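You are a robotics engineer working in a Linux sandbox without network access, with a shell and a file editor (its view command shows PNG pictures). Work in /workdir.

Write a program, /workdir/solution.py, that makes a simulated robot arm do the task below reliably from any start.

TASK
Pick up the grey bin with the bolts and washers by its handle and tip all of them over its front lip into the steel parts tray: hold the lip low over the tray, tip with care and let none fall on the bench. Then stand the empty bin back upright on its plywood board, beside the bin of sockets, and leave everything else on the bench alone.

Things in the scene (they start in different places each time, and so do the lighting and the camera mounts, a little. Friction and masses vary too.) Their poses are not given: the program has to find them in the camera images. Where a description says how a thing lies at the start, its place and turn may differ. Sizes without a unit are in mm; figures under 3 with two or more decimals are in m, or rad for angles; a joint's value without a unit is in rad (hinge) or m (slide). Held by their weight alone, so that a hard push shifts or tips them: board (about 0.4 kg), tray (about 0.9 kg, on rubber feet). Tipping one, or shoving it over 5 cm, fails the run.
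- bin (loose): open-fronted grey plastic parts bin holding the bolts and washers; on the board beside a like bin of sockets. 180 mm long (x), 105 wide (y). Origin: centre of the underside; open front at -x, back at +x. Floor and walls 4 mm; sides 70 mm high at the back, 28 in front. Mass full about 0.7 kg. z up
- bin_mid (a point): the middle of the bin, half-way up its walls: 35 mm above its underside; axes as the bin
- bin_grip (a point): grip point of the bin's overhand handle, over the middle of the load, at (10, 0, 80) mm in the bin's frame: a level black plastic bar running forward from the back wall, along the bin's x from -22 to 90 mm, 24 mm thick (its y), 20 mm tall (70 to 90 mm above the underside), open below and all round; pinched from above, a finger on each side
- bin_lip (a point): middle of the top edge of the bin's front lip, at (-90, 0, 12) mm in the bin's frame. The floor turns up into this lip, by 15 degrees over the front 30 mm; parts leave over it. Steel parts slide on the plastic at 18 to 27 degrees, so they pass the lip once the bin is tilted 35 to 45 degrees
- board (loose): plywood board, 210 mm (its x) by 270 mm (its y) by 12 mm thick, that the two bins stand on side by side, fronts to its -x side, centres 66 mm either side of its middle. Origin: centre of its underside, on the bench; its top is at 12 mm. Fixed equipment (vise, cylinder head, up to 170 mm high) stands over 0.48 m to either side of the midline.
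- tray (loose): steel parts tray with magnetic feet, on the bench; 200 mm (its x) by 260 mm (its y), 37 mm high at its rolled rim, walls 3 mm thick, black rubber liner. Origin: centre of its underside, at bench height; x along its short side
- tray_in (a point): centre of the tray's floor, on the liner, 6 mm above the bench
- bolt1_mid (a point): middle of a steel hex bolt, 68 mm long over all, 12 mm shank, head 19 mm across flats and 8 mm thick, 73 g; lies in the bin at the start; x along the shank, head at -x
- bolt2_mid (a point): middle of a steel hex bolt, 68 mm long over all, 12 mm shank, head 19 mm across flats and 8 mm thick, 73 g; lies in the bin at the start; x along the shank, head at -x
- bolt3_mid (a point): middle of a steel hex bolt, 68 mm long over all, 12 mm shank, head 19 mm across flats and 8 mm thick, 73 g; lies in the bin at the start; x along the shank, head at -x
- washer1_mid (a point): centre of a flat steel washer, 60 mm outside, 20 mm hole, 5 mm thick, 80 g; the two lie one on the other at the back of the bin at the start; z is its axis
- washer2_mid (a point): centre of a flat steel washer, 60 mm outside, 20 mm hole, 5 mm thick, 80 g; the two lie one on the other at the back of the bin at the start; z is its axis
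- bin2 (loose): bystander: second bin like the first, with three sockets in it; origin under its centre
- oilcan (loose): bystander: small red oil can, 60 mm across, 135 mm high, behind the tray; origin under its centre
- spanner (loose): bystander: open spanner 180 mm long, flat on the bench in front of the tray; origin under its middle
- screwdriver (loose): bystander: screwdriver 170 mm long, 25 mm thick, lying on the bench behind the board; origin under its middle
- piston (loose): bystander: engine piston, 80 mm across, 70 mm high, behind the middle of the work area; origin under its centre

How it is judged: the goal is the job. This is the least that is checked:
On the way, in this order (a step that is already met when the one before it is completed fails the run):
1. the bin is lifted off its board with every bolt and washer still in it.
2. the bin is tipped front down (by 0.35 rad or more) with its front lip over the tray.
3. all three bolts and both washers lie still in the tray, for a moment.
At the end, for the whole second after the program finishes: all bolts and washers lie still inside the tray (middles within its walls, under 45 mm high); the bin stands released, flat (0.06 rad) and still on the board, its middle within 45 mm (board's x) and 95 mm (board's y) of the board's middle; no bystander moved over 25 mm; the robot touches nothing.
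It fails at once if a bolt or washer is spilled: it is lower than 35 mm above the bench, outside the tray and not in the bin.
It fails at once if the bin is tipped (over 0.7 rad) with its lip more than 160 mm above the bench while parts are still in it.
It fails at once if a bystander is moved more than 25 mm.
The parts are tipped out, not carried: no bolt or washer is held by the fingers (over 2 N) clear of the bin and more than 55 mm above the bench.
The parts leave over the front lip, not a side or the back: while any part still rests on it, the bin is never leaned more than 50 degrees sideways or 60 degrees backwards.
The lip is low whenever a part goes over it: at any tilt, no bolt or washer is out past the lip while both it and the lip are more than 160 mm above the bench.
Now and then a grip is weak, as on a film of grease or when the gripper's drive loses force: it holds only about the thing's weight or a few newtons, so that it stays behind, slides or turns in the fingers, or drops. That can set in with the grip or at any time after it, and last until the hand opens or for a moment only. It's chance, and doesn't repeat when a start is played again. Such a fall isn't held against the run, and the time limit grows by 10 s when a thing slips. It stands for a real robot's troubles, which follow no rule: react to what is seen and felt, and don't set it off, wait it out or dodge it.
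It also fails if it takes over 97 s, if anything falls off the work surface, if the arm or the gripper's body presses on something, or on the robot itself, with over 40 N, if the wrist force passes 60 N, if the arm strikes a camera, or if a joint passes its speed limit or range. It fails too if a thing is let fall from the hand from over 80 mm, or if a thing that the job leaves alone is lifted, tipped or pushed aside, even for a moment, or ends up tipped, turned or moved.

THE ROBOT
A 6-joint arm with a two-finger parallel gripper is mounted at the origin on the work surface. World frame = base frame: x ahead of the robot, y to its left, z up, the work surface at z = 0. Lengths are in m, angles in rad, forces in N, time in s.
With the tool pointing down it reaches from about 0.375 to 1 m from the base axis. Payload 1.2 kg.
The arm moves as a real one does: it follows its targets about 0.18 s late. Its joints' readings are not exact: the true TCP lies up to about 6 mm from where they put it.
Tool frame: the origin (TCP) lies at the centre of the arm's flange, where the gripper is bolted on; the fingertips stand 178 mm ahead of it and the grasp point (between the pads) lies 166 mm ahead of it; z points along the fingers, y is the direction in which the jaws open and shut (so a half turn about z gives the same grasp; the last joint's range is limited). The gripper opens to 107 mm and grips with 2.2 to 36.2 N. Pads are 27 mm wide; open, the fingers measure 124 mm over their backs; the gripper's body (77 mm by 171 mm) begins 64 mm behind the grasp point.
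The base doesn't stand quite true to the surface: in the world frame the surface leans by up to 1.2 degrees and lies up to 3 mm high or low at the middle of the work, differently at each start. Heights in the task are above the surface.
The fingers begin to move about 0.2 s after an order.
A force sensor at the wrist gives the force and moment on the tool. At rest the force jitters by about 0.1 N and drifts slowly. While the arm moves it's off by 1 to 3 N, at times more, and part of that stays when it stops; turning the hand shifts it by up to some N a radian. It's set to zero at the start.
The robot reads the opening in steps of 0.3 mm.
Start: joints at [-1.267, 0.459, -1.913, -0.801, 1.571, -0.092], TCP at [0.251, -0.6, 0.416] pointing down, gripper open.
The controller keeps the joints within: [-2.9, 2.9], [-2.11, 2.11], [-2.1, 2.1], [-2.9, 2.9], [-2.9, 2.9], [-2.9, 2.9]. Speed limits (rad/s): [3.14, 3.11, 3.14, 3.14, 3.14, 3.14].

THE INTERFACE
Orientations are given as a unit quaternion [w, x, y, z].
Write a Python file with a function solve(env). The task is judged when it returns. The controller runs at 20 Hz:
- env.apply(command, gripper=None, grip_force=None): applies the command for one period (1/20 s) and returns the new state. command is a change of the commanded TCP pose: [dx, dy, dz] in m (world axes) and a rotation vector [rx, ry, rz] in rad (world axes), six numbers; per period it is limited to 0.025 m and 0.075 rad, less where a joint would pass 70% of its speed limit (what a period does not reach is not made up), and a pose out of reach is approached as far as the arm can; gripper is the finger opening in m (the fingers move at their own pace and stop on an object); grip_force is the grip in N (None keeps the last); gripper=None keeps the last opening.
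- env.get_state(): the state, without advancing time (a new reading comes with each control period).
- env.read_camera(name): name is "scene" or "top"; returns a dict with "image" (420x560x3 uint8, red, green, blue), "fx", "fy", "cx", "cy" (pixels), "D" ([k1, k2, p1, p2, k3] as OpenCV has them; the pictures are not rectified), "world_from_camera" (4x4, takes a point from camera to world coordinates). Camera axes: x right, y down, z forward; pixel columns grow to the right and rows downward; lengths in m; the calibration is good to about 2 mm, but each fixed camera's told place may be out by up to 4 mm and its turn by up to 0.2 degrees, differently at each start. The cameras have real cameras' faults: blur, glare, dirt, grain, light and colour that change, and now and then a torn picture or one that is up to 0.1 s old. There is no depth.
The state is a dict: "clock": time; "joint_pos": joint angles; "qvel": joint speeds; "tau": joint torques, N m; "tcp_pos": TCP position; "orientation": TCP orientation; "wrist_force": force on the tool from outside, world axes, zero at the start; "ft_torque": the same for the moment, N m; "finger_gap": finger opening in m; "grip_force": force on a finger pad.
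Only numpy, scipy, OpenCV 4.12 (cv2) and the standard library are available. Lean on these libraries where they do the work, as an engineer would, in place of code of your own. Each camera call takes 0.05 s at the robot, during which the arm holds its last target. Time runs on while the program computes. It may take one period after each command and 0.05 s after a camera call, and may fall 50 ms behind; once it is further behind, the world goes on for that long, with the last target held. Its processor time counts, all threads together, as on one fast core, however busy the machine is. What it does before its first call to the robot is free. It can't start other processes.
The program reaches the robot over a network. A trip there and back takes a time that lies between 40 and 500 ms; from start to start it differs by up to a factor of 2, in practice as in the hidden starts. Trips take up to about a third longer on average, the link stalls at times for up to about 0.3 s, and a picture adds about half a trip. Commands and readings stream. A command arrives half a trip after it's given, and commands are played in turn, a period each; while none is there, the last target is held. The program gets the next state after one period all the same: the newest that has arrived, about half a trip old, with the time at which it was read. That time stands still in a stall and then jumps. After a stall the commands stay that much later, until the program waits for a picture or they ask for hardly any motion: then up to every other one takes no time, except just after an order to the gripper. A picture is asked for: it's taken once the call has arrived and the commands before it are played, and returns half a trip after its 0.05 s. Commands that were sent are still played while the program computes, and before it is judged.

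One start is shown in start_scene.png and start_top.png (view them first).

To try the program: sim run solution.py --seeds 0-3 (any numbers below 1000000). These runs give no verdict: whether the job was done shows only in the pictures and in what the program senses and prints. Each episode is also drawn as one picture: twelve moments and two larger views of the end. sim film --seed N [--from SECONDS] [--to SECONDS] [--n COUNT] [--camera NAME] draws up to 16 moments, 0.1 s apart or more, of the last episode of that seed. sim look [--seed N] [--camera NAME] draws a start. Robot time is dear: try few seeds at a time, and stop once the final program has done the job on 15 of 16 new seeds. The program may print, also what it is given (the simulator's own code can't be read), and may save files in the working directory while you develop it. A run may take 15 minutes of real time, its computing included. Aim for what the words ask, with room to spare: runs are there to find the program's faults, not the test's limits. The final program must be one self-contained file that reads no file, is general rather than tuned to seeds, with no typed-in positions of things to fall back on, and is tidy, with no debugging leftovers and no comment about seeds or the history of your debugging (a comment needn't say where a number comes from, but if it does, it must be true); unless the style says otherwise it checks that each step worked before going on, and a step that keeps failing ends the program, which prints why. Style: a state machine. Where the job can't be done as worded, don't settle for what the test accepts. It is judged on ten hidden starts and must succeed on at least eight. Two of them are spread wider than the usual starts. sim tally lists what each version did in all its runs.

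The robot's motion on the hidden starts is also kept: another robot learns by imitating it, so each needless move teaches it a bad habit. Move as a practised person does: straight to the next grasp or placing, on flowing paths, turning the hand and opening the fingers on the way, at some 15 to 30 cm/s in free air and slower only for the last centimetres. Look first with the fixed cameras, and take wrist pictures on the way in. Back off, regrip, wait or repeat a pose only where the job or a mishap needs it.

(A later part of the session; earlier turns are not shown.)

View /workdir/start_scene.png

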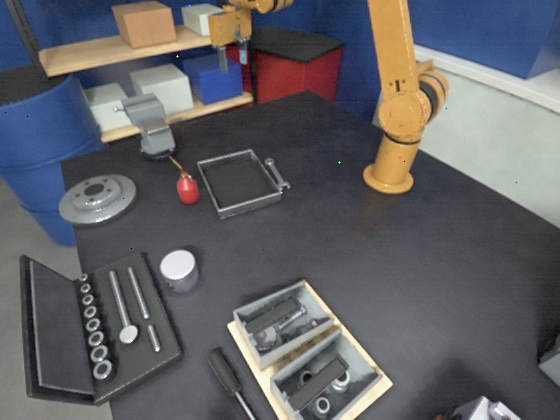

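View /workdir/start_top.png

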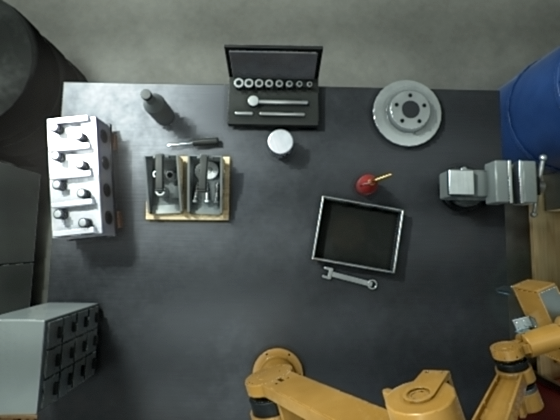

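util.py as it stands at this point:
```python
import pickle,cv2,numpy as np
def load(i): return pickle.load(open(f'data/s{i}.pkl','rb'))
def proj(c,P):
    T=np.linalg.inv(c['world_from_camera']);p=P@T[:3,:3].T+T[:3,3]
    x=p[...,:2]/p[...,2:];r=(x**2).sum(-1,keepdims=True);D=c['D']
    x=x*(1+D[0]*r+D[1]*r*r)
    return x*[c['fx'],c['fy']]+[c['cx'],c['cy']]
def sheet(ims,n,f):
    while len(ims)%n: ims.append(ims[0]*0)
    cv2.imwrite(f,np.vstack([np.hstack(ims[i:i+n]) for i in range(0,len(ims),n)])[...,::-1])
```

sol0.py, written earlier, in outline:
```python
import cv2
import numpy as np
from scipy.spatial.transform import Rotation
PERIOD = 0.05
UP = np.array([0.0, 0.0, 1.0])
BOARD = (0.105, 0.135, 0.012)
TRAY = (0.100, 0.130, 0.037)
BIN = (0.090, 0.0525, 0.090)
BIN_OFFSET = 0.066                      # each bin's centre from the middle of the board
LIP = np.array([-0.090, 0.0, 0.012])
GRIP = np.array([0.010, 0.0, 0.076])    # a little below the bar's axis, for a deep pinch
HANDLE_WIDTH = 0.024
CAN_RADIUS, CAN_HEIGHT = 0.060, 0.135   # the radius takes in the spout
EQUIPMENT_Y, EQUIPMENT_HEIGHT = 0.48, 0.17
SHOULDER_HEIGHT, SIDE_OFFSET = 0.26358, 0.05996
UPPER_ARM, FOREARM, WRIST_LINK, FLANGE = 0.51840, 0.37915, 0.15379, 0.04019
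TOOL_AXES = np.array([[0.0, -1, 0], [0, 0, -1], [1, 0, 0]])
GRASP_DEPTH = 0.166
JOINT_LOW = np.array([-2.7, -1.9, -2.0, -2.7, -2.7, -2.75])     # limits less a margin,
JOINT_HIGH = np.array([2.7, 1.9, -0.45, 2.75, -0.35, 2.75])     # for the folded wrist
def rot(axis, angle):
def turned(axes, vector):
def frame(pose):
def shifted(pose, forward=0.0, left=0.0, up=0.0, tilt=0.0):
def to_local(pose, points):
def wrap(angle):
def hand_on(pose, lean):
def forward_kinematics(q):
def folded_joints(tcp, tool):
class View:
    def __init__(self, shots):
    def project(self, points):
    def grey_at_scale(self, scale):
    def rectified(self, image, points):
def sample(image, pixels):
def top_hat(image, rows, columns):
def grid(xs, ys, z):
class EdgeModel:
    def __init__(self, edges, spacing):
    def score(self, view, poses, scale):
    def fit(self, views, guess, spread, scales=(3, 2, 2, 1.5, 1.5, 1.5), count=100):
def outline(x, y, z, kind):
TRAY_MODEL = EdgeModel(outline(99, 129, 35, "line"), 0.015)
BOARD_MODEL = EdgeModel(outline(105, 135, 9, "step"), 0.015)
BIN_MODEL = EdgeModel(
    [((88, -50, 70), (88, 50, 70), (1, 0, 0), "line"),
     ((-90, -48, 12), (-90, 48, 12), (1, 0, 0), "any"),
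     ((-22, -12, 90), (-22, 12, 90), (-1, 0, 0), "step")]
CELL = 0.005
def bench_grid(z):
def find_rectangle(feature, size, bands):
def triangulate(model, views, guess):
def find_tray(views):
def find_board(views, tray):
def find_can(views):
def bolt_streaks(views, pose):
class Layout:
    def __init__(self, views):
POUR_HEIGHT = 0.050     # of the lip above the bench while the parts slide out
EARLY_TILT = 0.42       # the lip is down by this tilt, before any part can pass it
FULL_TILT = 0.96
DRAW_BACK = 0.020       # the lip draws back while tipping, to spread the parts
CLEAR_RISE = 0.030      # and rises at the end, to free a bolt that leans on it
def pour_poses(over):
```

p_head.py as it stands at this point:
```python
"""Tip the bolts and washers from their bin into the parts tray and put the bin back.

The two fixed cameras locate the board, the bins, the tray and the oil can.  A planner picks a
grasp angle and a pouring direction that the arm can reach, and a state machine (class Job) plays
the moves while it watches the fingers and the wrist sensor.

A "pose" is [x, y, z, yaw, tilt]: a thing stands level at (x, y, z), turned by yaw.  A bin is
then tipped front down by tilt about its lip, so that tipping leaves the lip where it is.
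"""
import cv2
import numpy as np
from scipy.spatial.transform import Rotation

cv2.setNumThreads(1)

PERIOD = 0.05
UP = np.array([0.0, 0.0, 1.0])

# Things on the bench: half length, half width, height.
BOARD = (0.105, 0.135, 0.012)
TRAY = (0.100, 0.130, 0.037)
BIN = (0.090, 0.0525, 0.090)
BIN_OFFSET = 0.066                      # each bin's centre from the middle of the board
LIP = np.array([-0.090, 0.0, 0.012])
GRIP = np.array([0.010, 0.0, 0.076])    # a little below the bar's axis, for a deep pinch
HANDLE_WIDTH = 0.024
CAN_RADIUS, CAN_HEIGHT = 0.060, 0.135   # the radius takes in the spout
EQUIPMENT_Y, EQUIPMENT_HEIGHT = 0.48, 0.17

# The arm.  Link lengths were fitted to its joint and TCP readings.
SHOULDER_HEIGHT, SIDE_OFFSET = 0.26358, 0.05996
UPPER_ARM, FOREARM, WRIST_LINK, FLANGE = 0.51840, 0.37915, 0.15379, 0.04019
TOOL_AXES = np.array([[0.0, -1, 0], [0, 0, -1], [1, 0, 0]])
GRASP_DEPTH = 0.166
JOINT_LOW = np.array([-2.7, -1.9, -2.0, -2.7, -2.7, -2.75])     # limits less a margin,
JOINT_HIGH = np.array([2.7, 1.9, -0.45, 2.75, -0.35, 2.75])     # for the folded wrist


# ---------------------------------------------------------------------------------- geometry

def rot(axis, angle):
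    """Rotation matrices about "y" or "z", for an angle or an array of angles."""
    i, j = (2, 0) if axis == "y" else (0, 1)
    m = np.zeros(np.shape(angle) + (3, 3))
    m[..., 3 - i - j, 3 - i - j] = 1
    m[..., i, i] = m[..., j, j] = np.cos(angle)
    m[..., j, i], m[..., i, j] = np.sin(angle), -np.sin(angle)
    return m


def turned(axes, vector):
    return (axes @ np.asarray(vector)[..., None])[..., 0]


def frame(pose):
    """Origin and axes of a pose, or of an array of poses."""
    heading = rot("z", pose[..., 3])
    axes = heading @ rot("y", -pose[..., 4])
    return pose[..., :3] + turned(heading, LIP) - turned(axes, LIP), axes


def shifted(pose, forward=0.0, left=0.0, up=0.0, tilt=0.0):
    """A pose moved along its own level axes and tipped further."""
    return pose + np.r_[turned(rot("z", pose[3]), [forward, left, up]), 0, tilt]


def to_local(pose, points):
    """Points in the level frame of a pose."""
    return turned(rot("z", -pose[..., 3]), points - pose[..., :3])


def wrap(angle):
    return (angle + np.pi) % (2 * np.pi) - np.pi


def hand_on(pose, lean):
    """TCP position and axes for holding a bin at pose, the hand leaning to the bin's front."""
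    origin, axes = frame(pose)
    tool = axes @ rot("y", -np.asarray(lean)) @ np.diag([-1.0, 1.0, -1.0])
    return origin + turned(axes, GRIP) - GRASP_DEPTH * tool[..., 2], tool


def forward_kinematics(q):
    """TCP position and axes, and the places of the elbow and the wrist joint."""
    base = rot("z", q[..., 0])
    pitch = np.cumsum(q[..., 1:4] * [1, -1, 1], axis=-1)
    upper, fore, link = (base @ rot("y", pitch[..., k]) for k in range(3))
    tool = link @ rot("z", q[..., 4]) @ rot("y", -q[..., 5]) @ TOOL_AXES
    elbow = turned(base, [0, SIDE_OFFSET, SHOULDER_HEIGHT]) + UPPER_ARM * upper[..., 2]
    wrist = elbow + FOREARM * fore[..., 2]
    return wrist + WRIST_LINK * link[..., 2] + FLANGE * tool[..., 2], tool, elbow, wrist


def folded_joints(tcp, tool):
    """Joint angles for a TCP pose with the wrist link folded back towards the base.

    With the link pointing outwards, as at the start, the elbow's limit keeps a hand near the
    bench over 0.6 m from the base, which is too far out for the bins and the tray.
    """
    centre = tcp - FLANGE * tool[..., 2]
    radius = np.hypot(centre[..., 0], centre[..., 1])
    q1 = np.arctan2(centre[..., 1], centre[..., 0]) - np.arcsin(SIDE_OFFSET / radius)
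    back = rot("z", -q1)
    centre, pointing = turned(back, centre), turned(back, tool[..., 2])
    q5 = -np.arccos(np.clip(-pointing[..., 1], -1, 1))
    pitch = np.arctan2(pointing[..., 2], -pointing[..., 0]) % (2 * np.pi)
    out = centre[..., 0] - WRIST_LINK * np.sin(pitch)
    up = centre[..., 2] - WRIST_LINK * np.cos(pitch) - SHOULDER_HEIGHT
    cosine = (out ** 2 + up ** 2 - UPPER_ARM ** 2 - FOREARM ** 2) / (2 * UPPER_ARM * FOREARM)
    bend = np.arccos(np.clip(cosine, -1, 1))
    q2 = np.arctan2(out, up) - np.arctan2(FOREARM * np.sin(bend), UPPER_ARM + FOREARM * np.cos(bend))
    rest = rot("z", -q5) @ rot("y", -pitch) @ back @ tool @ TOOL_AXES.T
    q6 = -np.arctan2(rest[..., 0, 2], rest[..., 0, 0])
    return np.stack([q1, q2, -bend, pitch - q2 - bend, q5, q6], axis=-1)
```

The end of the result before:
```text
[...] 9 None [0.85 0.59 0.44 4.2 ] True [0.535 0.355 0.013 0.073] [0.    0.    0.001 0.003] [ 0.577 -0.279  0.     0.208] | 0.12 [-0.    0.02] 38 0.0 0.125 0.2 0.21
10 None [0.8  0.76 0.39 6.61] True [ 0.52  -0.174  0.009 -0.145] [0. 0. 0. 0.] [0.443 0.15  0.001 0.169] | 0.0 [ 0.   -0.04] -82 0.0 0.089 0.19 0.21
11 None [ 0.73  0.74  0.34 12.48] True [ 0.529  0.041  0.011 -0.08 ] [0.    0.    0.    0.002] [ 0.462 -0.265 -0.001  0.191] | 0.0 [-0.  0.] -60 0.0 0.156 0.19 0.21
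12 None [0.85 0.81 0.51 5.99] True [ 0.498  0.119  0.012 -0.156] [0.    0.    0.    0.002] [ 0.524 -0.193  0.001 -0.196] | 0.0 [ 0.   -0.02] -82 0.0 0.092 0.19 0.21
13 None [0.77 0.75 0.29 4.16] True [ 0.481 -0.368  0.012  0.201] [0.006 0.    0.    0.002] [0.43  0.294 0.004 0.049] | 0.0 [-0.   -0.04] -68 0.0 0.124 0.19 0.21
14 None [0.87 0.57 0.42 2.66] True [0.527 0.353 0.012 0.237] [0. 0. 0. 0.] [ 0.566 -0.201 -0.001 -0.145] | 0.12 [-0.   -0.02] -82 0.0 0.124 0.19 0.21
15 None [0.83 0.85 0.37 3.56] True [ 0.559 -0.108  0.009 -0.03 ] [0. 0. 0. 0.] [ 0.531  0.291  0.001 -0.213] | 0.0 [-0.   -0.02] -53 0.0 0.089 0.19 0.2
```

```bash
cd /workdir; python3 - <<'E'
from util import *
for i in range(16):
    d=load(i);o=[]
    for n in('top','scene'):
        a,b=[np.log(cv2.GaussianBlur(c['image'].mean(2).astype(np.float32),(0,0),1.5)+25) for c in d[n][:2]]
        e=a-b;m=np.median(e);e=abs(e-np.median(e,axis=1,keepdims=True));o+=[round(float(m),3),round(float((e>.15).mean()),4),round(float((e>.15).mean(1).max()),3)]
    print(i,o)
E
```

```text
0 [-0.236, 0.0287, 0.139, 0.046, 0.0078, 0.068]
1 [-0.0, 0.0, 0.0, -0.011, 0.0, 0.0]
2 [-0.004, 0.0115, 0.107, 0.019, 0.0, 0.0]
3 [0.001, 0.0021, 0.079, 0.011, 0.0, 0.0]
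4 [-0.165, 0.0135, 0.127, -0.043, 0.0, 0.0]
5 [-0.116, 0.0012, 0.05, -0.003, 0.0372, 0.216]
6 [-0.412, 0.0438, 0.2, 0.029, 0.0001, 0.013]
7 [-0.13, 0.0, 0.0, -0.053, 0.0, 0.0]
8 [-0.0, 0.0001, 0.007, -0.007, 0.0, 0.0]
9 [-0.381, 0.1389, 0.384, 0.0, 0.0003, 0.025]
10 [0.048, 0.002, 0.064, 0.0, 0.0, 0.0]
11 [-0.072, 0.0563, 0.439, 0.018, 0.0, 0.0]
12 [0.0, 0.0007, 0.048, 0.001, 0.0, 0.0]
13 [0.391, 0.0588, 0.227, 0.022, 0.0, 0.0]
14 [0.0, 0.0002, 0.021, -0.001, 0.0229, 0.173]
15 [0.27, 0.0559, 0.266, 0.006, 0.0, 0.0]
```

```bash
cd /workdir; cat > p_mot.py <<'E'
# ------------------------------------------------------------------------------------ motion

SPEED, ACCELERATION, TURN_RATE = 0.32, 1.0, 1.2
HOVER = 0.09            # the hand comes down to a handle, and leaves it, over this distance


def ease(share):
    return (1 - np.cos(np.pi * np.clip(share, 0, 1))) / 2


def blend(start, legs):
    """One pose per period through legs of (target, overlap, least seconds).

    A leg sets off when the share overlap of the leg before is still to run, which rounds corners.
    """
    moves, pose, end, seconds = [], start, 0.0, 0.0
    for target, overlap, least in legs:
        change = target - pose
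        distance, angle = np.linalg.norm(change[:3]), np.linalg.norm(change[3:])
        own = max(least, np.pi / 2 * max(distance / SPEED, angle / TURN_RATE),
                  np.pi * np.sqrt(distance / (2 * ACCELERATION)))
        begin = end - overlap * min(seconds, own)
        moves.append((change, begin, own))
        pose, end, seconds = target, begin + own, own
    times = np.arange(PERIOD, end + PERIOD, PERIOD)
    return start + sum(ease((times - begin) / own)[:, None] * change for change, begin, own in moves)


def swing_in(joints, pose, lean):
    """TCP path from the start to a handle: the wrist folds over on the way, then the hand sinks."""
    target = folded_joints(*hand_on(shifted(pose, up=HOVER), lean))

    def along(share):
        tcp, tool, _, _ = forward_kinematics(joints + share[:, None] * (target - joints))
        return tcp + 0.06 * np.sin(np.pi * share)[:, None] * UP, tool

    shares = np.linspace(0, 1, 100)
    tcp, tool = along(shares)
    travel = np.linalg.norm(np.diff(tcp + GRASP_DEPTH / 2 * tool[..., 2], axis=0), axis=1)
    turn = Rotation.from_matrix(tool[1:] @ tool[:-1].transpose(0, 2, 1)).magnitude()
    clock = np.r_[0, np.cumsum(np.maximum(travel / SPEED, turn / 1.35))]
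    ramp, overlap, sink = 0.7, 0.55, 1.2
    arrival = clock[-1] + ramp
    times = np.arange(PERIOD, arrival - overlap + sink + PERIOD, PERIOD)
    progress = np.cumsum(ease(times / ramp) * ease((arrival - times) / ramp))
    tcp, tool = along(np.interp(progress / progress[-1] * clock[-1], clock, shares))
    return tcp - HOVER * ease((times - arrival + overlap) / sink)[:, None] * UP, tool


class Arm:
    """Streams TCP targets and keeps the readings that come back."""

    def __init__(self, env):
        self.env = env
        self.readings = [env.get_state()]
        self.tcp, self.tool, _, _ = forward_kinematics(self.state["joint_pos"])

    @property
    def state(self):
        return self.readings[-1]

    def step(self, tcp=None, tool=None, gap=None, force=None):
        command = np.zeros(6)
        if tcp is not None:
            command = np.r_[tcp - self.tcp, Rotation.from_matrix(tool @ self.tool.T).as_rotvec()]
            self.tcp, self.tool = tcp, tool
        self.readings.append(self.env.apply(command, gripper=gap, grip_force=force))

    def wait_for(self, condition, seconds):
        """Hold still until condition() is true.  Returns whether it came true in time."""
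        for _ in range(round(seconds / PERIOD)):
            if condition():
                return True
            self.step()
        return condition()

    def arrived(self):
        return np.linalg.norm(self.state["tcp_pos"] - self.tcp) < 0.0015

    def look(self, count=2):
        names = ("top", "scene")
        shots = [[self.env.read_camera(name) for name in names] for _ in range(count)]
        return [View(pictures) for pictures in zip(*shots)]


E
cat > p_job.py <<'E'
def solve(env):
    arm=Arm(env);mark=getattr(env,'mark',print)
    L=Layout(arm.look());lean,over,st=plan_pour(L,L.bin)
    print(L.doubt,L.dbg,L.bin.round(3),L.tray.round(3),lean,over.round(2),st)
    def play(ps,**k):
        for a,b in zip(*hand_on(ps,lean)):arm.step(a,b,**k)
    for a,b in zip(*swing_in(arm.state['joint_pos'],L.bin,lean)):arm.step(a,b,gap=.064)
    mark('close');arm.step(gap=0,force=36)
    arm.wait_for(lambda:arm.state['grip_force']>25,2);mark('lift')
    h=carry_height(L,L.bin,over);up=L.bin.copy();up[2]=h;ar=over.copy();ar[2]=h
    e,f,r=pour_poses(over)
    play(blend(L.bin,[(up,0,1),(ar,.35,0),(e,.4,1.4),(f,.45,2.6),(r,.1,.7)]));mark('poured')
    arm.wait_for(lambda:False,.5);mark('back')
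    play(blend(r,[(ar,0,0),(up,.5,0),(L.bin,.3,1.2)]));mark('down')
    arm.step(force=14);arm.wait_for(lambda:False,.6);mark('open');arm.step(gap=.064)
    arm.wait_for(lambda:arm.state['finger_gap']>.04,2);mark('up')
    play(blend(L.bin,[(shifted(L.bin,up=HOVER),0,0)]));arm.look(1)
E
cat > p_dev.py <<'E'

import pickle as _pk
class _Env:
    def __init__(s,e): s.e=e;s.log=[];s.pics=[];s.marks=[]
    def get_state(s): return s.e.get_state()
    def apply(s,c,gripper=None,grip_force=None):
        r=s.e.apply(c,gripper=gripper,grip_force=grip_force);s.log.append(dict(r,cmd=np.array(c)));return r
    def read_camera(s,n):
        r=s.e.read_camera(n);s.pics.append((len(s.log),n,r));return r
    def mark(s,t): s.marks.append((len(s.log),t))
_solve=solve
def solve(env):
    e=_Env(env)
    try:_solve(e)
    finally:
        name='data/r%d.pkl'%int(abs(e.pics[0][2]['world_from_camera'][0,3])*1e7)
        print('LOG',name,[(t,round(e.log[min(i,len(e.log)-1)]['clock'],1)) for i,t in e.marks]);_pk.dump((e.log,e.pics,e.marks),open(name,'wb'))
E
cat > go.sh <<'E'
cat p_head.py p_vis.py p_plan.py p_mot.py p_job.py > sol0.py; cat sol0.py p_dev.py > dev.py
sim run dev.py --seeds $1 $2 > log.txt; cat log.txt
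python3 - <<'F'
import re,os
for b in re.split(r'(?=seed \d+:)',open('log.txt').read()):
    m=re.match(r'seed (\d+):.*?LOG (data/r\d+.pkl)',b,re.S)
    if m: os.rename(m[2],f'data/run{m[1]}.pkl')
F
E
cat p_head.py p_vis.py p_plan.py p_mot.py p_job.py > sol0.py
cat > t7.py <<'E'
from util import *;from sol0 import *
np.set_printoptions(precision=3,suppress=True,linewidth=170)
for i in range(16):
    d=load(i);L=Layout([View(d[n][:2]) for n in('top','scene')]);lean,over,st=plan_pour(L,L.bin)
    p,O=swing_in(d['state']['joint_pos'],L.bin,lean)
    pts=np.array([[sx*a,sy*b,z] for a,b,z in((.014,.062,.178),(.039,.086,.102)) for sx in(-1,1) for sy in(-1,1)])
    W=p[:,None]+pts@O.transpose(0,2,1);g=p+.166*O[...,2];dist=np.linalg.norm((p-p[-1])[:,:2],axis=1)
    low=W[...,2].min(1)
    print(i,len(p)*.05,'eq',W[...,2][abs(W[...,1])>.46].min().round(3),'far',low[dist>.06].min().round(3),'off at handle',dist[low<.115].max().round(4),'v',np.linalg.norm(np.diff(g,axis=0),axis=1).max().round(3)*20,Rotation.from_matrix(O[1:]@O[:-1].transpose(0,2,1)).magnitude().max().round(3))
E
python3 t7.py
```

```text
0 5.050000000000001 eq 0.144 far 0.144 off at handle 0.0 v 0.3 0.068
1 5.550000000000001 eq 0.205 far 0.158 off at handle 0.0 v 0.38 0.068
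2 5.050000000000001 eq 0.196 far 0.138 off at handle 0.0 v 0.34 0.068
3 5.300000000000001 eq 0.203 far 0.148 off at handle 0.0 v 0.4 0.068
4 5.050000000000001 eq 0.203 far 0.144 off at handle 0.0 v 0.38 0.068
5 5.050000000000001 eq 0.16 far 0.144 off at handle 0.0 v 0.36 0.068
6 5.1000000000000005 eq 0.203 far 0.141 off at handle 0.0 v 0.38 0.068
7 5.25 eq 0.202 far 0.153 off at handle 0.0 v 0.4 0.068
8 5.15 eq 0.144 far 0.14 off at handle 0.0 v 0.32 0.068
9 5.550000000000001 eq 0.205 far 0.159 off at handle 0.0 v 0.38 0.068
10 5.050000000000001 eq 0.191 far 0.139 off at handle 0.0 v 0.36 0.068
11 5.1000000000000005 eq 0.202 far 0.144 off at handle 0.0 v 0.4 0.068
12 5.1000000000000005 eq 0.201 far 0.149 off at handle 0.0 v 0.42000000000000004 0.068
13 5.2 eq 0.144 far 0.144 off at handle 0.0 v 0.3 0.068
14 5.550000000000001 eq 0.205 far 0.156 off at handle 0.0 v 0.38 0.068
15 5.1000000000000005 eq 0.203 far 0.14 off at handle 0.0 v 0.38 0.068
```

```bash
cd /workdir; python3 - <<'E'
s=open('p_mot.py').read()
a=s.index('    def along(share)');b=s.index('    travel =')
s=s[:a]+'''    def along(share, arch):
        tcp, tool, _, _ = forward_kinematics(joints + share[:, None] * (target - joints))
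        return tcp + arch * np.sin(np.pi * share)[:, None] * UP, tool

    # The path arches just enough for the hand to clear the equipment and the oil can.
    shares = np.linspace(0, 1, 100)
    tcp, tool = along(shares[5:-5], 0.0)
    corners = tcp[:, None] + HAND_CORNERS @ tool.transpose(0, 2, 1)
    needed = np.where(abs(corners[..., 1]) > EQUIPMENT_Y - 0.02, EQUIPMENT_HEIGHT, CAN_HEIGHT) + 0.03
    arch = max(0.0, ((needed - corners[..., 2]).max(axis=1) / np.sin(np.pi * shares[5:-5])).max())
    tcp, tool = along(shares, arch)
'''+s[b:].replace('clock, shares))','clock, shares), arch)')
s=s.replace('HOVER = 0.09 ','HOVER = 0.11 ').replace('0.7, 0.55, 1.2','0.7, 0.5, 1.3')
open('p_mot.py','w').write(s)
s=open('p_head.py').read()
s=s.replace('JOINT_LOW =','''HAND_CORNERS = np.array([[i * x, j * y, z] for x, y, z in ((0.014, 0.045, 0.178), (0.039, 0.086, 0.102))
                         for i in (-1, 1) for j in (-1, 1)])     # fingertips and body
JOINT_LOW =''')
open('p_head.py','w').write(s)
s=open('t7.py').read()
s=s.replace('.014,.062','.014,.045')
s+='''    q=folded_joints(p[-40:],O[-40:]);w=forward_kinematics(q)[3];print('     ',L.bin[:2],'xmax',W[...,0][W[...,2]<.25].max().round(2),'zmax',p[:,2].max().round(2),'q4',q[:,3].max().round(2),'cam',np.linalg.norm(w-L.camera,axis=1).min().round(2))
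'''
open('t7.py','w').write(s)
E
cat p_head.py p_vis.py p_plan.py p_mot.py p_job.py > sol0.py; python3 t7.py
```

```text
0 5.2 eq 0.152 far 0.207 off at handle 0.0 v 0.32 0.068
      [ 0.492 -0.375] xmax 0.56 zmax 0.44 q4 2.71 cam 0.98
1 5.7 eq 0.2 far 0.171 off at handle 0.0 v 0.38 0.068
      [0.523 0.356] xmax 0.77 zmax 0.42 q4 2.6 cam 0.22
2 5.2 eq 0.214 far 0.167 off at handle 0.0 v 0.34 0.068
      [ 0.499 -0.178] xmax 0.56 zmax 0.42 q4 2.5 cam 0.76
3 5.45 eq 0.204 far 0.165 off at handle 0.0 v 0.4 0.068
      [0.544 0.207] xmax 0.71 zmax 0.42 q4 2.62 cam 0.33
4 5.2 eq 0.207 far 0.165 off at handle 0.0 v 0.38 0.068
      [ 0.512 -0.075] xmax 0.6 zmax 0.42 q4 2.48 cam 0.65
5 5.2 eq 0.204 far 0.184 off at handle 0.0 v 0.36 0.068
      [ 0.593 -0.295] xmax 0.64 zmax 0.42 q4 2.67 cam 0.85
6 5.25 eq 0.211 far 0.165 off at handle 0.0 v 0.38 0.068
      [ 0.536 -0.079] xmax 0.62 zmax 0.42 q4 2.53 cam 0.63
7 5.4 eq 0.2 far 0.166 off at handle 0.0 v 0.4 0.068
      [0.52  0.219] xmax 0.7 zmax 0.42 q4 2.58 cam 0.3
8 5.300000000000001 eq 0.201 far 0.196 off at handle 0.0 v 0.32 0.068
      [ 0.509 -0.351] xmax 0.56 zmax 0.42 q4 2.7 cam 0.95
9 5.7 eq 0.2 far 0.172 off at handle 0.0 v 0.38 0.068
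      [0.535 0.355] xmax 0.78 zmax 0.42 q4 2.63 cam 0.23
10 5.2 eq 0.212 far 0.165 off at handle 0.0 v 0.36 0.068
      [ 0.521 -0.174] xmax 0.58 zmax 0.42 q4 2.54 cam 0.75
11 5.25 eq 0.207 far 0.165 off at handle 0.0 v 0.4 0.068
      [0.529 0.041] xmax 0.65 zmax 0.42 q4 2.51 cam 0.52
12 5.25 eq 0.203 far 0.165 off at handle 0.0 v 0.4 0.068
      [0.498 0.119] xmax 0.64 zmax 0.42 q4 2.47 cam 0.44
13 5.3500000000000005 eq 0.198 far 0.203 off at handle 0.0 v 0.32 0.068
      [ 0.481 -0.368] xmax 0.55 zmax 0.42 q4 2.67 cam 0.98
14 5.7 eq 0.2 far 0.169 off at handle 0.0 v 0.38 0.068
      [0.527 0.353] xmax 0.77 zmax 0.42 q4 2.6 cam 0.24
15 5.25 eq 0.212 far 0.165 off at handle 0.0 v 0.38 0.068
      [ 0.558 -0.108] xmax 0.63 zmax 0.42 q4 2.58 cam 0.63
```

```bash
cd /workdir; python3 - <<'E'
s=open('p_mot.py').read()
a=s.index('    def along(share');b=s.index('    # The path arches')
s=s[:a]+'''    def hand_middle(share):
        q = joints + share[:, None] * (target - joints)
        tcp, tool, _, _ = forward_kinematics(q)
        return turned(rot("z", -q[:, 0]), tcp + GRASP_DEPTH / 2 * tool[..., 2]), rot("z", q[:, 0]), tool

    def along(share, arch):
        """The base and the wrist turn evenly; the hand's reach and height change evenly too."""
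        middle, base, tool = hand_middle(share)
        first, last = hand_middle(np.array([0.0, 1.0]))[0]
        middle[:, ::2] = (first + share[:, None] * (last - first))[:, ::2]
        middle[:, 2] += arch * np.sin(np.pi * share)
        return turned(base, middle) - GRASP_DEPTH / 2 * tool[..., 2], tool

'''+s[b:]
open('p_mot.py','w').write(s)
E
cat p_head.py p_vis.py p_plan.py p_mot.py p_job.py > sol0.py; python3 t7.py | paste - -; bash go.sh 0-1 --film
```

```text
0 5.2 eq 0.152 far 0.197 off at handle 0.0 v 0.3 0.068	      [ 0.492 -0.375] xmax 0.56 zmax 0.42 q4 2.71 cam 0.98
1 5.6000000000000005 eq 0.224 far 0.186 off at handle 0.0 v 0.38 0.068	      [0.523 0.356] xmax 0.72 zmax 0.42 q4 2.6 cam 0.22
2 5.2 eq 0.219 far 0.178 off at handle 0.0 v 0.32 0.068	      [ 0.499 -0.178] xmax 0.56 zmax 0.42 q4 2.5 cam 0.76
3 5.4 eq 0.225 far 0.183 off at handle 0.0 v 0.4 0.068	      [0.544 0.207] xmax 0.68 zmax 0.42 q4 2.62 cam 0.33
4 5.2 eq 0.225 far 0.183 off at handle 0.0 v 0.36 0.068	      [ 0.512 -0.075] xmax 0.58 zmax 0.42 q4 2.49 cam 0.65
5 5.2 eq 0.201 far 0.182 off at handle 0.0 v 0.32 0.068	      [ 0.593 -0.295] xmax 0.64 zmax 0.42 q4 2.67 cam 0.85
6 5.25 eq 0.225 far 0.179 off at handle 0.0 v 0.36 0.068	      [ 0.536 -0.079] xmax 0.59 zmax 0.42 q4 2.53 cam 0.63
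7 5.3500000000000005 eq 0.224 far 0.186 off at handle 0.0 v 0.4 0.068	      [0.52  0.219] xmax 0.67 zmax 0.42 q4 2.58 cam 0.3
8 5.300000000000001 eq 0.201 far 0.192 off at handle 0.0 v 0.3 0.068	      [ 0.509 -0.351] xmax 0.56 zmax 0.42 q4 2.7 cam 0.95
9 5.6000000000000005 eq 0.224 far 0.186 off at handle 0.0 v 0.38 0.068	      [0.535 0.355] xmax 0.73 zmax 0.42 q4 2.63 cam 0.23
10 5.2 eq 0.217 far 0.178 off at handle 0.0 v 0.34 0.068	      [ 0.521 -0.174] xmax 0.58 zmax 0.42 q4 2.54 cam 0.75
11 5.25 eq 0.225 far 0.181 off at handle 0.0 v 0.38 0.068	      [0.529 0.041] xmax 0.6 zmax 0.42 q4 2.51 cam 0.52
12 5.25 eq 0.225 far 0.184 off at handle 0.0 v 0.4 0.068	      [0.498 0.119] xmax 0.61 zmax 0.42 q4 2.47 cam 0.44
13 5.3500000000000005 eq 0.202 far 0.199 off at handle 0.0 v 0.28 0.068	      [ 0.481 -0.368] xmax 0.55 zmax 0.42 q4 2.67 cam 0.97
14 5.6000000000000005 eq 0.224 far 0.184 off at handle 0.0 v 0.38 0.068	      [0.527 0.353] xmax 0.73 zmax 0.42 q4 2.6 cam 0.24
15 5.25 eq 0.225 far 0.178 off at handle 0.0 v 0.36 0.068	      [ 0.558 -0.108] xmax 0.61 zmax 0.42 q4 2.58 cam 0.63
seed 0: stopped at 6.32 s: the force at the wrist passed 60 N (6.32 s, 0.22 s of it while the program computed)
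  peaks (forces smoothed over 0.04 s; joint_speed as a share of its limit): {'wrist_N': 60.12, 'joint_speed': 0.38}
  printed:
    None [0.69 0.75 0.34 5.54] [ 0.492 -0.375  0.012 -0.18   0.   ] [0.558 0.21  0.003 0.114 0.   ] 0.0 [ 0.58  0.08  0.04 -1.33  0.  ] 0.0
    LOG data/r3875917.pkl [('close', 6.2)]
seed 1: stopped at 6.70 s: the force at the wrist passed 60 N (6.7 s, 0.22 s of it while the program computed)
  peaks (forces smoothed over 0.04 s; joint_speed as a share of its limit): {'wrist_N': 61.86, 'joint_speed': 0.34}
  printed:
    None [0.78 0.69 0.38 7.14] [0.523 0.356 0.013 0.165 0.   ] [ 0.429 -0.18   0.001 -0.043  0.   ] 0.12 [ 0.41 -0.31  0.04 -1.74  0.  ] 0.0
    LOG data/r3917772.pkl []
seed 0 drawn, picture: /workdir/pics/film_20_0.png
seed 1 drawn, picture: /workdir/pics/film_20_1.png
2 run
```

```bash
cd /workdir; python3 - <<'E'
import pickle,numpy as np
np.set_printoptions(precision=3,suppress=True,linewidth=170)
log,pics,marks=pickle.load(open('data/run0.pkl','rb'))
for l in log[-22:]:print(l['clock'],l['tcp_pos'],l['cmd'][:3],l['joint_pos'],l['wrist_force'],l['ft_torque'],round(l['finger_gap'],4),l['grip_force'])
E
sim film --seed 1 --from 5.5 --to 6.7 --n 6
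```

View /workdir/pics/film_20_1.png

```text
5.1667 [ 0.479 -0.395  0.369] [ 0.001  0.001 -0.004] [-0.773  0.922 -1.039  2.588 -1.358 -0.481] [ 1.43  -8.233 -0.179] [-0.03  -0.071  0.082] 0.064 0.0
5.225 [ 0.484 -0.392  0.367] [ 0.001  0.    -0.005] [-0.766  0.938 -1.024  2.624 -1.395 -0.486] [ 2.855 -7.794  0.733] [-0.055 -0.07   0.07 ] 0.064 0.0
5.275 [ 0.488 -0.391  0.364] [ 0.     0.    -0.005] [-0.762  0.951 -1.014  2.648 -1.422 -0.489] [ 2.124 -7.549  0.449] [-0.085 -0.082  0.076] 0.064 0.0
5.3167 [ 0.491 -0.39   0.362] [ 0.     0.    -0.006] [-0.758  0.961 -1.007  2.664 -1.441 -0.492] [ 2.409 -6.966 -0.222] [-0.095 -0.085  0.074] 0.064 0.0
5.375 [ 0.494 -0.388  0.358] [ 0.     0.    -0.006] [-0.755  0.973 -1.001  2.68  -1.462 -0.495] [ 2.062 -6.634  0.508] [-0.127 -0.08   0.065] 0.064 0.0
5.425 [ 0.496 -0.387  0.354] [ 0.     0.    -0.006] [-0.752  0.982 -0.998  2.687 -1.476 -0.497] [ 1.919 -6.663  0.149] [-0.125 -0.088  0.073] 0.064 0.0
5.4667 [ 0.497 -0.387  0.35 ] [ 0.     0.    -0.006] [-0.751  0.989 -0.998  2.69  -1.484 -0.498] [ 1.804 -6.902  0.416] [-0.145 -0.083  0.062] 0.064 0.0
5.525 [ 0.499 -0.387  0.344] [ 0.     0.    -0.007] [-0.75   0.997 -0.998  2.69  -1.492 -0.499] [ 1.998 -7.023  0.965] [-0.165 -0.083  0.053] 0.064 0.0
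5.575 [ 0.499 -0.386  0.339] [ 0.     0.    -0.007] [-0.749  1.004 -1.     2.685 -1.496 -0.499] [ 1.831 -6.87   0.718] [-0.164 -0.077  0.062] 0.064 0.0
5.6167 [ 0.499 -0.386  0.335] [ 0.     0.    -0.007] [-0.749  1.009 -1.002  2.68  -1.498 -0.5  ] [ 1.786 -6.606  0.481] [-0.169 -0.073  0.064] 0.064 0.0
5.675 [ 0.5   -0.386  0.328] [ 0.     0.    -0.006] [-0.749  1.017 -1.006  2.67  -1.5   -0.5  ] [ 2.383 -6.89   0.642] [-0.172 -0.077  0.064] 0.064 0.0
5.725 [ 0.5   -0.386  0.321] [ 0.     0.    -0.006] [-0.749  1.023 -1.01   2.661 -1.501 -0.5  ] [ 2.438 -7.386  0.695] [-0.171 -0.071  0.064] 0.064 0.0
5.775 [ 0.5   -0.386  0.315] [ 0.     0.    -0.006] [-0.749  1.03  -1.013  2.651 -1.502 -0.5  ] [ 2.047 -7.373  0.388] [-0.167 -0.073  0.062] 0.064 0.0
5.825 [ 0.5   -0.386  0.308] [ 0.     0.    -0.005] [-0.749  1.037 -1.017  2.641 -1.502 -0.5  ] [ 2.177 -7.332  0.359] [-0.173 -0.069  0.056] 0.064 0.0
5.8667 [ 0.5   -0.386  0.303] [ 0.     0.    -0.005] [-0.749  1.043 -1.019  2.633 -1.502 -0.5  ] [ 2.157 -7.457  0.24 ] [-0.178 -0.072  0.058] 0.064 0.0
5.925 [ 0.5   -0.386  0.295] [ 0.     0.    -0.004] [-0.748  1.052 -1.023  2.622 -1.502 -0.5  ] [ 2.381 -6.976  0.839] [-0.175 -0.069  0.068] 0.064 0.0
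5.9667 [ 0.5   -0.386  0.29 ] [ 0.     0.    -0.004] [-0.748  1.058 -1.025  2.614 -1.503 -0.5  ] [ 2.592 -6.982  0.771] [-0.179 -0.076  0.061] 0.064 0.0
6.0167 [ 0.5   -0.386  0.284] [ 0.     0.    -0.003] [-0.748  1.064 -1.027  2.605 -1.503 -0.5  ] [ 1.957 -6.744  0.267] [-0.17  -0.071  0.06 ] 0.064 0.0
6.075 [ 0.5   -0.386  0.277] [ 0.     0.    -0.002] [-0.748  1.072 -1.03   2.595 -1.503 -0.5  ] [ 1.962 -6.522  0.181] [-0.178 -0.064  0.062] 0.064 0.0
6.125 [ 0.5   -0.386  0.275] [ 0.     0.    -0.001] [-0.748  1.076 -1.029  2.595 -1.503 -0.5  ] [  5.916 -13.733  39.515] [-0.845 -1.198 -0.074] 0.064 15.419803859404055
6.1667 [ 0.5   -0.386  0.274] [ 0.     0.    -0.001] [-0.748  1.077 -1.027  2.597 -1.503 -0.5  ] [  1.745 -10.594  43.894] [-0.101 -0.377  0.048] 0.064 18.059953669435345
6.225 [ 0.5   -0.387  0.274] [ 0.  0. -0.] [-0.748  1.078 -1.027  2.597 -1.503 -0.5  ] [  1.07  -10.913  55.333] [ 0.082 -0.29   0.059] 0.064 23.27730822376907
picture: /workdir/pics/part_0_1.png
```

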